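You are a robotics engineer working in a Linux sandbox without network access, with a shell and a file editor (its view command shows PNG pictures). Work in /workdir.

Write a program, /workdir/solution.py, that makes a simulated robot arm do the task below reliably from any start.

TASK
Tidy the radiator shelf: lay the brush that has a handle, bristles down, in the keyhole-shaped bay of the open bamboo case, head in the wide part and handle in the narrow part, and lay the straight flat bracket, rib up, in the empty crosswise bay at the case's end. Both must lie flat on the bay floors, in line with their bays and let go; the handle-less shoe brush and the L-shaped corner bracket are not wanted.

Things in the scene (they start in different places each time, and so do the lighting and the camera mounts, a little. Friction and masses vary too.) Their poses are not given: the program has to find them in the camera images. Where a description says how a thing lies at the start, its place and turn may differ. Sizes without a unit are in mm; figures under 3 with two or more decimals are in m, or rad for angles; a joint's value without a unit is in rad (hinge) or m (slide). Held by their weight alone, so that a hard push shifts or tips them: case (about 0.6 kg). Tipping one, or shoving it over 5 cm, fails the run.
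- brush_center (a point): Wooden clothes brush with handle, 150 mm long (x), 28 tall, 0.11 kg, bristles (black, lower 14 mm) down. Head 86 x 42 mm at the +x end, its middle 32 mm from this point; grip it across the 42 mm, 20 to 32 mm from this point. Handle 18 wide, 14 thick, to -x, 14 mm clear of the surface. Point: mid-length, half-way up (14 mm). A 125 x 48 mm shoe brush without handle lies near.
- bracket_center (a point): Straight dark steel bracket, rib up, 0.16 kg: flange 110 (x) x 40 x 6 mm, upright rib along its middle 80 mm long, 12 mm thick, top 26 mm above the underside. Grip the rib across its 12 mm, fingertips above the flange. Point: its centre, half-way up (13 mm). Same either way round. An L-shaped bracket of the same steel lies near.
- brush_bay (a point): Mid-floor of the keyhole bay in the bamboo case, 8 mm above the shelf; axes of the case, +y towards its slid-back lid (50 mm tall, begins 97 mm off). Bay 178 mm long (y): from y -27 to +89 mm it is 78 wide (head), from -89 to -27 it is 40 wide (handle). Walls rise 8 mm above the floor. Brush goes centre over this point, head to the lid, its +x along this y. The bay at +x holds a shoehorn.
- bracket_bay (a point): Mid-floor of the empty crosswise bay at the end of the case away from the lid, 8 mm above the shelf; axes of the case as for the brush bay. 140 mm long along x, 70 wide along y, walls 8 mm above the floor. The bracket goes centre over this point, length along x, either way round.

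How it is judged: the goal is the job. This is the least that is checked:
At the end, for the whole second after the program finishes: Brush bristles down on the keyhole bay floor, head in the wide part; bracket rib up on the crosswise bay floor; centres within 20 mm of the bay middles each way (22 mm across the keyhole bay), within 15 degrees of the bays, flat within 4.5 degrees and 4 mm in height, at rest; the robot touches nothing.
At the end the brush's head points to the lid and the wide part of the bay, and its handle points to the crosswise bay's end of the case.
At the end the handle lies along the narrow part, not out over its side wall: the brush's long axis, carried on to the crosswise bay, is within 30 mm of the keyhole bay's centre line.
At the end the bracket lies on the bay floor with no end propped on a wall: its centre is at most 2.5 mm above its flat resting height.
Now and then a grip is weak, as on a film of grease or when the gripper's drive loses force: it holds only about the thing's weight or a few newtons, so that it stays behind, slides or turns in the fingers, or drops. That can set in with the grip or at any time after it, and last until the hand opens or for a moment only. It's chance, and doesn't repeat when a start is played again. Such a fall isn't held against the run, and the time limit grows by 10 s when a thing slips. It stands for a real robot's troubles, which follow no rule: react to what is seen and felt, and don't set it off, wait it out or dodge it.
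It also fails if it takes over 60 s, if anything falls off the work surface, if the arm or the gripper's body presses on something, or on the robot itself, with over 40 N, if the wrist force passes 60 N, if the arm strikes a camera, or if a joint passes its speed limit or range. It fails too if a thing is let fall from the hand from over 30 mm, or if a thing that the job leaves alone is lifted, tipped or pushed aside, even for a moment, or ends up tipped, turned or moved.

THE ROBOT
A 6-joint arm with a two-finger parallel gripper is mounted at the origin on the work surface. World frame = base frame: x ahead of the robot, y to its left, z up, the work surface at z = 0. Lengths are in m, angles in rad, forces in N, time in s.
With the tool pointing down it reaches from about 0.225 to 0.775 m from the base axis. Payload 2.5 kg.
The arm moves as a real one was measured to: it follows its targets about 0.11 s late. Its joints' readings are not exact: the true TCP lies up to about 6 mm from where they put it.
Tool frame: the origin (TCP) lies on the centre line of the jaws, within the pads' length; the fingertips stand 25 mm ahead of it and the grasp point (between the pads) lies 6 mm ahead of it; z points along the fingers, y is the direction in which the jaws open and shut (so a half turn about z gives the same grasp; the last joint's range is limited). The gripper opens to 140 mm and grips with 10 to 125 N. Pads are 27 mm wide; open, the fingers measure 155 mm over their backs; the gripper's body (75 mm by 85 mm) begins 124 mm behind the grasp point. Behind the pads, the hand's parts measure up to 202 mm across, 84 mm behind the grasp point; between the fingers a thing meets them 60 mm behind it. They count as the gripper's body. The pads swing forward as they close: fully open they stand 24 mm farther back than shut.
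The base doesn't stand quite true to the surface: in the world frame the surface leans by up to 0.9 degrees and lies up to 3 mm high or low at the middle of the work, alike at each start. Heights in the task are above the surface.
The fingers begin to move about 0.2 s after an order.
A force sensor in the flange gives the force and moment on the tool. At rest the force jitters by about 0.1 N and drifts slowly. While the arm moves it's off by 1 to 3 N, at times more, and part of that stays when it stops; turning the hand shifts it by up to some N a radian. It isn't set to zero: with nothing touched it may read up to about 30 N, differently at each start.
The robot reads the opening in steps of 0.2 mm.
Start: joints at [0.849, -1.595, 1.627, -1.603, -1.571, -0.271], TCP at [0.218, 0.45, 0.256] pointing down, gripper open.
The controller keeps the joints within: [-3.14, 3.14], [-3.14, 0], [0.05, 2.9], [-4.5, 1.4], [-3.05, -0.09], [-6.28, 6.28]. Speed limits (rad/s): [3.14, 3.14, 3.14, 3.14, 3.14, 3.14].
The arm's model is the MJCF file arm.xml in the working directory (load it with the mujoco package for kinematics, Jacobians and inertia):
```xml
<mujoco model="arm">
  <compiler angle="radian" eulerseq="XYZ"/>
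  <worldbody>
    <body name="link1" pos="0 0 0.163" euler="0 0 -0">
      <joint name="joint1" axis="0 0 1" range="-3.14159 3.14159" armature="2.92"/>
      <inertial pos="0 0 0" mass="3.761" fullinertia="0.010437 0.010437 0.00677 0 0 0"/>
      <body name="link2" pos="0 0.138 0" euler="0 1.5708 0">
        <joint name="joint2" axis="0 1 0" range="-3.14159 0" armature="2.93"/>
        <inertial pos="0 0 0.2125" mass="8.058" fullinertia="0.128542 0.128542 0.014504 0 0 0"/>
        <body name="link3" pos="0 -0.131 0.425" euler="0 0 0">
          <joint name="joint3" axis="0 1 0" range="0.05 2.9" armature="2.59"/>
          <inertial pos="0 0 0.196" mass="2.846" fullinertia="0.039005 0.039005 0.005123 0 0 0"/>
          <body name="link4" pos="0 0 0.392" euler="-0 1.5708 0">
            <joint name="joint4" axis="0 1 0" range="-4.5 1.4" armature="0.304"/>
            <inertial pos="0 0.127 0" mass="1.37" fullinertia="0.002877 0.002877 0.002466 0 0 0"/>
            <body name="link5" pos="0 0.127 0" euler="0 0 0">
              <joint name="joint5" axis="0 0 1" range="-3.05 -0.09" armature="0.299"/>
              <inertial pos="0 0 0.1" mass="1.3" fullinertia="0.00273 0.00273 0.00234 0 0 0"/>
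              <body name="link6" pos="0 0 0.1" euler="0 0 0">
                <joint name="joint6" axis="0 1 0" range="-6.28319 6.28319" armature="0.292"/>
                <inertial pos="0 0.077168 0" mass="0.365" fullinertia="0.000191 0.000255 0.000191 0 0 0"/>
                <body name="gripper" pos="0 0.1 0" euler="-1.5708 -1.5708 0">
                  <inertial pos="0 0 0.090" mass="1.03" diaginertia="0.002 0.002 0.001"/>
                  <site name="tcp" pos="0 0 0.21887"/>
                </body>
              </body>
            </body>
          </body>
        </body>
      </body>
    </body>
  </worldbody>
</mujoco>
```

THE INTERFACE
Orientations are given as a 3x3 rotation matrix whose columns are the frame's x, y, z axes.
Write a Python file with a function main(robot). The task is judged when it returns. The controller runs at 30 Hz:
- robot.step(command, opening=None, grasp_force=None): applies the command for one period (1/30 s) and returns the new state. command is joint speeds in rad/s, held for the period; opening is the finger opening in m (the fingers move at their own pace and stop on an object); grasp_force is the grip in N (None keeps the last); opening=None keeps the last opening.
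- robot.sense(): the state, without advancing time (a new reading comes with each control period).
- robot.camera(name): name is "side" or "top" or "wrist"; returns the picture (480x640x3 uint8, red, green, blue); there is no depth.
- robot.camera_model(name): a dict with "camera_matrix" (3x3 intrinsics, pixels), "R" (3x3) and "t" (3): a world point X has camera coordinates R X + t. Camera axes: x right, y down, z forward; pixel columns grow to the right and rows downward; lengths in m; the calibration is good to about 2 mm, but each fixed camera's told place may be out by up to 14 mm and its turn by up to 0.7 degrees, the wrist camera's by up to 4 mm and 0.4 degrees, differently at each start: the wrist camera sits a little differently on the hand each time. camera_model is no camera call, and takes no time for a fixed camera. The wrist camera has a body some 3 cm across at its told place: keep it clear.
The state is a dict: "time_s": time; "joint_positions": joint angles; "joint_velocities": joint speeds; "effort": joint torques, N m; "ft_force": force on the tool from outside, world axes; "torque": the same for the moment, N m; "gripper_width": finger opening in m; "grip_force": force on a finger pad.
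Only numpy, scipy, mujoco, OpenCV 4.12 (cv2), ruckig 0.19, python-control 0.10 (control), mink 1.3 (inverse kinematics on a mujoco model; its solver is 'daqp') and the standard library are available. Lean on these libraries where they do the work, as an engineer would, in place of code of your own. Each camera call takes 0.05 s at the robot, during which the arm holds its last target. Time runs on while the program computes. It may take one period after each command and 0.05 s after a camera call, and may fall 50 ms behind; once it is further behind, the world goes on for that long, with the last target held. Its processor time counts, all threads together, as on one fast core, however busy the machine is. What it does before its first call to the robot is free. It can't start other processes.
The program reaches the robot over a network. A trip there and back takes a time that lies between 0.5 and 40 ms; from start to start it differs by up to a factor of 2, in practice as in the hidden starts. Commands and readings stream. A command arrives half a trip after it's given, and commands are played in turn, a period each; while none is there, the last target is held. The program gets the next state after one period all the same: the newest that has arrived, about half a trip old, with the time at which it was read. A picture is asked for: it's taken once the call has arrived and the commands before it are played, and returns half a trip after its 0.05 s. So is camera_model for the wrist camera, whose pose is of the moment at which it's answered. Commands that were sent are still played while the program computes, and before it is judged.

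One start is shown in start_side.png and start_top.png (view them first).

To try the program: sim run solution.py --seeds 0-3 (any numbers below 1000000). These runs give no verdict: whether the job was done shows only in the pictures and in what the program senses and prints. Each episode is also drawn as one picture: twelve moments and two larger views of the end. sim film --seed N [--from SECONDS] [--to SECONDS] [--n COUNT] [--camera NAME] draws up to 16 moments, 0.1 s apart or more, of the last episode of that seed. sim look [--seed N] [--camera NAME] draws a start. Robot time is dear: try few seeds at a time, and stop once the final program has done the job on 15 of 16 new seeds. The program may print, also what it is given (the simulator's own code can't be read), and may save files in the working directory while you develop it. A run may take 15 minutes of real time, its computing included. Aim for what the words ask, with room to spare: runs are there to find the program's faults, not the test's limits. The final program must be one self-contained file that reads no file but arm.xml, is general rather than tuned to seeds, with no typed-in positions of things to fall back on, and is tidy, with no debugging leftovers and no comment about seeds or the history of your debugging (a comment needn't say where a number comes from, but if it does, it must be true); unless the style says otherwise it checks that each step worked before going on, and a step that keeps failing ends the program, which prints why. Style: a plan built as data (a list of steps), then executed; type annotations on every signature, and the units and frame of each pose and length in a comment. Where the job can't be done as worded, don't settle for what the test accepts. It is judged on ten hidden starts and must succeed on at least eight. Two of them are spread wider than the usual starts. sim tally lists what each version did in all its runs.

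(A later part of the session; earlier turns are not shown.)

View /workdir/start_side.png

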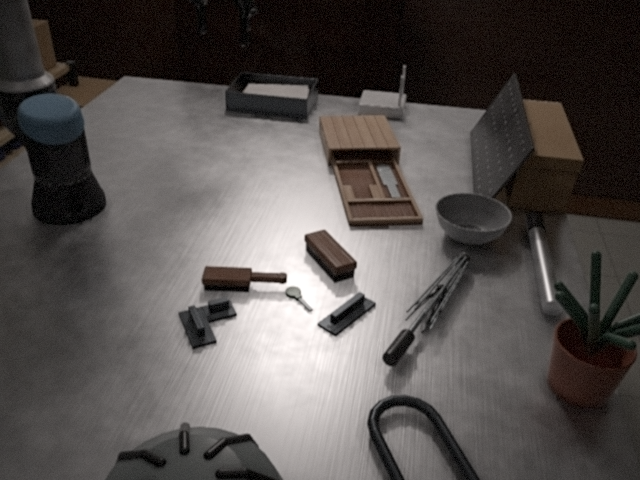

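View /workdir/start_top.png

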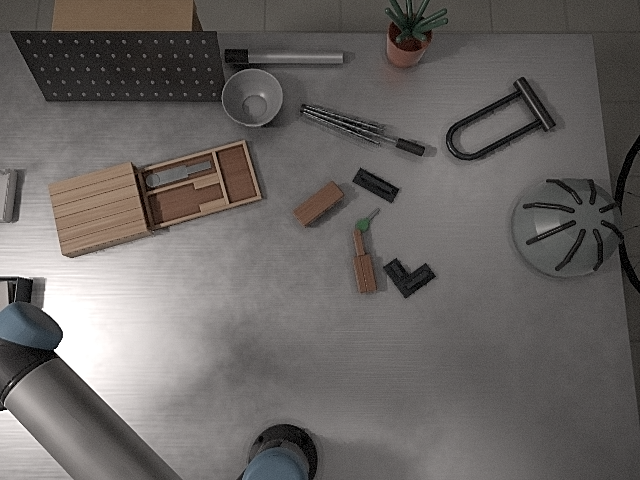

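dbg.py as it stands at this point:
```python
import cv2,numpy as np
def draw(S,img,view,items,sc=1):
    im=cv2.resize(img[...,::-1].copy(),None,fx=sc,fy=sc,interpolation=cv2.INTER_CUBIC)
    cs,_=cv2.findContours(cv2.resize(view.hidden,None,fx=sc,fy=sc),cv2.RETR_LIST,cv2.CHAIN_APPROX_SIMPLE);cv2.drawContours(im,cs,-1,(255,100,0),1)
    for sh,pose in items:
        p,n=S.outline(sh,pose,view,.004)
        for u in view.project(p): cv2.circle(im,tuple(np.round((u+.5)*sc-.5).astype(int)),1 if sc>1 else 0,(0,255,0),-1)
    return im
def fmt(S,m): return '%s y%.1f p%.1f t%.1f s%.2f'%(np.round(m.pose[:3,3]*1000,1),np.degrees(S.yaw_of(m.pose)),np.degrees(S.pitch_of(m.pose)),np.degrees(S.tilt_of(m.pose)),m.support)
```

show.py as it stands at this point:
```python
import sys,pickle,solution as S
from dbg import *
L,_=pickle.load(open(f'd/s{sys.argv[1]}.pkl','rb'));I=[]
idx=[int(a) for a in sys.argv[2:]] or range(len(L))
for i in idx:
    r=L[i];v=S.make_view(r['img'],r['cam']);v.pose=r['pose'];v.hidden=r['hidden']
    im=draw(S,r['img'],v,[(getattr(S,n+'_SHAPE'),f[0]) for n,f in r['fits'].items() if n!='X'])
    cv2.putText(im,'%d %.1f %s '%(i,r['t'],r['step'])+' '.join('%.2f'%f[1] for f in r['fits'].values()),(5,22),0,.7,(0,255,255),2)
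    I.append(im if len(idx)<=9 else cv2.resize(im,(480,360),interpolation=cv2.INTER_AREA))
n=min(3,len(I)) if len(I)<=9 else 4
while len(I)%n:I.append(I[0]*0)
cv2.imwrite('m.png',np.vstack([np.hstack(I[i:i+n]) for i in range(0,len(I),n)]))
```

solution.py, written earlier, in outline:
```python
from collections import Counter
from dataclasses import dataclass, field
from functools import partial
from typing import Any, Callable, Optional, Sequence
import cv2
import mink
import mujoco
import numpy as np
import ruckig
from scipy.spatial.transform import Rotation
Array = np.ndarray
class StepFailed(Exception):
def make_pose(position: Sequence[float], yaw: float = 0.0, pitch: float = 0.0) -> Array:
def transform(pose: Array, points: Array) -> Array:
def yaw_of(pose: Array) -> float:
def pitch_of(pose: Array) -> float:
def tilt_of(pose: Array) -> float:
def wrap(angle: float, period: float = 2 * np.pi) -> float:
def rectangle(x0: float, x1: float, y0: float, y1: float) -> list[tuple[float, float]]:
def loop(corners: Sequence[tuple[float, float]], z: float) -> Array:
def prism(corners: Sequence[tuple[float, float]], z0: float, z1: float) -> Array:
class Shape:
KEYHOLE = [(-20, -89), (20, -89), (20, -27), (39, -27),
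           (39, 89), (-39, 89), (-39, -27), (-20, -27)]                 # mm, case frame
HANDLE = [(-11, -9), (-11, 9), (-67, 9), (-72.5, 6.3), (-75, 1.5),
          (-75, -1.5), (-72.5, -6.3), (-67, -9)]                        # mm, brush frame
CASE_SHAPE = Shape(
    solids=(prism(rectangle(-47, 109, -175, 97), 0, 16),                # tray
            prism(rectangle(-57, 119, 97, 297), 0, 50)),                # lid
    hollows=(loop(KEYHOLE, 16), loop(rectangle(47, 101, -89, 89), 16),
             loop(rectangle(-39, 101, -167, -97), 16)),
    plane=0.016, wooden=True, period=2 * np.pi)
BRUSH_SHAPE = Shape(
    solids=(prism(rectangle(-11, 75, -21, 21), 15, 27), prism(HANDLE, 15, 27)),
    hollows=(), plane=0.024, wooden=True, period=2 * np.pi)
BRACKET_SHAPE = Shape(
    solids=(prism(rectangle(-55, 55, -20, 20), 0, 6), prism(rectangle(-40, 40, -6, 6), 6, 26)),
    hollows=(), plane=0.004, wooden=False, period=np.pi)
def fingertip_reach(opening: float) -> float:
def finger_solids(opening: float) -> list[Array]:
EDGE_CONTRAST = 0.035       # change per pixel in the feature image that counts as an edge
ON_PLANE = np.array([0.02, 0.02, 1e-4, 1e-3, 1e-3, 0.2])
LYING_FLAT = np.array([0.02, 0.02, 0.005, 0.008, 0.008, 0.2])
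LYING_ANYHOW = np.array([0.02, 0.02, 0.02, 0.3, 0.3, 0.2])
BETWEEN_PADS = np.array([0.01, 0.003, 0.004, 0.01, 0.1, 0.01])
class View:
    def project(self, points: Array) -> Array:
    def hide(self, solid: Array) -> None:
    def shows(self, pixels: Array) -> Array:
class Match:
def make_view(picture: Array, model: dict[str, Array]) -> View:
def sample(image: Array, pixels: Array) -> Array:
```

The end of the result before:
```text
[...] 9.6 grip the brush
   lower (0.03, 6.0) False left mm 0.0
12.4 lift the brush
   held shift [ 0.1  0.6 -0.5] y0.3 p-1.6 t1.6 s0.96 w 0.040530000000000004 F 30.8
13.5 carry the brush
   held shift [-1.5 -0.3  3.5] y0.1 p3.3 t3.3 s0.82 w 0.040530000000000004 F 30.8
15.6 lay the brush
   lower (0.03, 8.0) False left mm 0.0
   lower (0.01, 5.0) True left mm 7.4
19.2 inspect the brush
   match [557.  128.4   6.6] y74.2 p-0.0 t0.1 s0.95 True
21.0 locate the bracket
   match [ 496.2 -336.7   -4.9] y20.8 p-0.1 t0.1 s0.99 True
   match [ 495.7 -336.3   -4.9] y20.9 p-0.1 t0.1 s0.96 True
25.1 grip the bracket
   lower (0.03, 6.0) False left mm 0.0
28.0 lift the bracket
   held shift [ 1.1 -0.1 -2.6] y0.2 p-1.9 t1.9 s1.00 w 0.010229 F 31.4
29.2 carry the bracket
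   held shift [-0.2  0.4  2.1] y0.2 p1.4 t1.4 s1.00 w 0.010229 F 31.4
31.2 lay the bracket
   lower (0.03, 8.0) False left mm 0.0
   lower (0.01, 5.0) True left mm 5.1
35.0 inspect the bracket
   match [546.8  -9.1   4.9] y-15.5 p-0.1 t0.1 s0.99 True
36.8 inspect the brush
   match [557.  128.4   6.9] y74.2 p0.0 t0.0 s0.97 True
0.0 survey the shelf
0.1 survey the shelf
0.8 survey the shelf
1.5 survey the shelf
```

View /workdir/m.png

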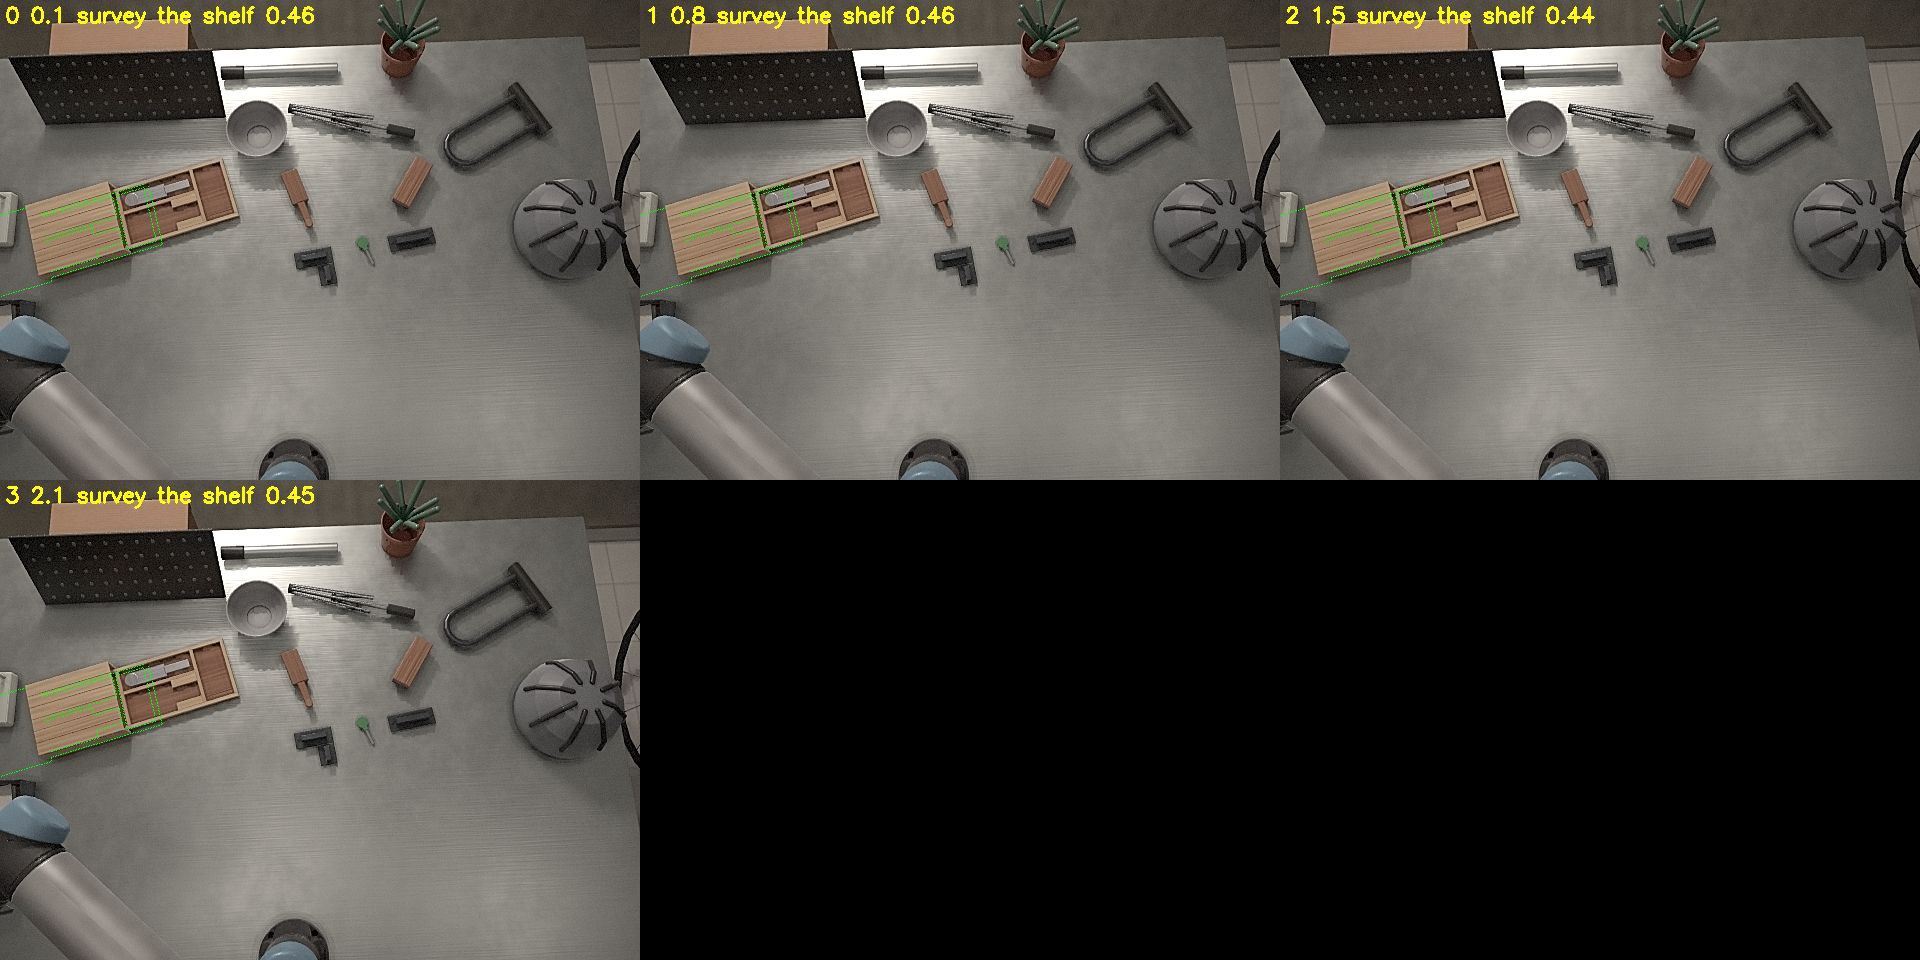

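```bash
cd /workdir; cat > t2.py <<'E'
import solution as S,pickle
from dbg import *
I=[]
for s in (0,1):
    r=pickle.load(open(f'd/s{s}.pkl','rb'))[0][0];v=S.make_view(r['img'],r['cam'])
    for p in S.search(S.CASE_SHAPE,v,S.SHELF_CENTRE,S.SHELF_HALF_SIZE,.004,6):
        print(fmt(S,S.Match(p,0)),fmt(S,S.fit(S.CASE_SHAPE,p,[v],S.ON_PLANE,(3,2,2))),fmt(S,S.fit(S.CASE_SHAPE,p,[v],np.array([.02,.02,.02,.02,.02,.2]),(4,3,3,2,2))))
    print(np.median(v.features[...,1]))
    p=S.search(S.CASE_SHAPE,v,S.SHELF_CENTRE,S.SHELF_HALF_SIZE,.004,6)[0]
    I.append(np.hstack([draw(S,r['img'],v,[(S.CASE_SHAPE,p)],3)[400:880,:960],cv2.cvtColor(np.clip(v.features[...,1]*200,0,255).astype(np.uint8),cv2.COLOR_GRAY2BGR)]))
cv2.imwrite('m2.png',np.vstack(I))
E
python t2.py; python show.py 0
```

View /workdir/m2.png

View /workdir/m.png

```text
[568. 136.   0.] y-18.0 p-0.0 t0.0 s0.00 [564.3 131.4   0. ] y-17.4 p-0.0 t0.0 s0.89 [565.7 131.5  -6. ] y-17.0 p-0.6 t1.5 s0.94
[604.  44.   0.] y161.2 p-0.0 t0.0 s0.00 [603.7  46.7  -0. ] y162.0 p0.0 t0.0 s0.42 [605.7  48.6  -7.4] y163.0 p0.2 t1.2 s0.50
[580. 196.   0.] y-19.8 p-0.0 t0.0 s0.00 [581.7 198.7  -0. ] y-18.8 p0.0 t0.0 s0.31 [588.6 202.6 -20.9] y-17.6 p1.6 t2.8 s0.38
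[624. 104.   0.] y159.4 p-0.0 t0.0 s0.00 [623.2 103.2   0. ] y159.6 p0.0 t0.0 s0.29 [622.6 103.    2.5] y159.9 p-0.1 t1.4 s0.28
[544.  60.   0.] y-18.0 p-0.0 t0.0 s0.00 [541.2  56.6  -0. ] y-17.7 p0.0 t0.0 s0.50 [543.7  55.9 -11.2] y-17.7 p-0.8 t0.9 s0.52
[660. 248.   0.] y164.7 p-0.0 t0.0 s0.00 [660.8 247.9   0. ] y165.9 p-0.0 t0.0 s0.36 [655.8 241.9  12.9] y166.3 p-2.5 t2.8 s0.40
0.12352364
[568. 320.   0.] y16.1 p-0.0 t0.0 s0.00 [571.9 321.   -0. ] y15.5 p0.0 t0.0 s0.26 [585.  330.7 -33.7] y16.5 p1.1 t3.6 s0.51
[648. 264.   0.] y-164.8 p-0.0 t0.0 s0.00 [649.4 263.9   0. ] y-164.1 p-0.0 t0.0 s0.28 [646.1 256.7  11.3] y-163.0 p-6.5 t7.3 s0.37
[632. 324.   0.] y-164.8 p-0.0 t0.0 s0.00 [633.5 323.2  -0. ] y-164.4 p-0.0 t0.0 s0.27 [639.1 328.6 -14.5] y-163.3 p-2.3 t2.3 s0.29
[552. 384.   0.] y12.5 p-0.0 t0.0 s0.00 [552.1 383.7  -0. ] y13.2 p0.0 t0.0 s0.31 [560.3 390.8 -21.9] y14.5 p0.2 t2.6 s0.33
[596. 460.   0.] y-164.8 p-0.0 t0.0 s0.00 [595.5 460.1   0. ] y-164.1 p0.0 t0.0 s0.32 [592.2 456.7  16.5] y-162.3 p-1.2 t1.2 s0.40
[588. 248.   0.] y12.5 p-0.0 t0.0 s0.00 [590.4 246.9  -0. ] y13.8 p0.0 t0.0 s0.26 [598.2 251.  -15.8] y14.9 p1.0 t1.5 s0.34
0.10506358
```

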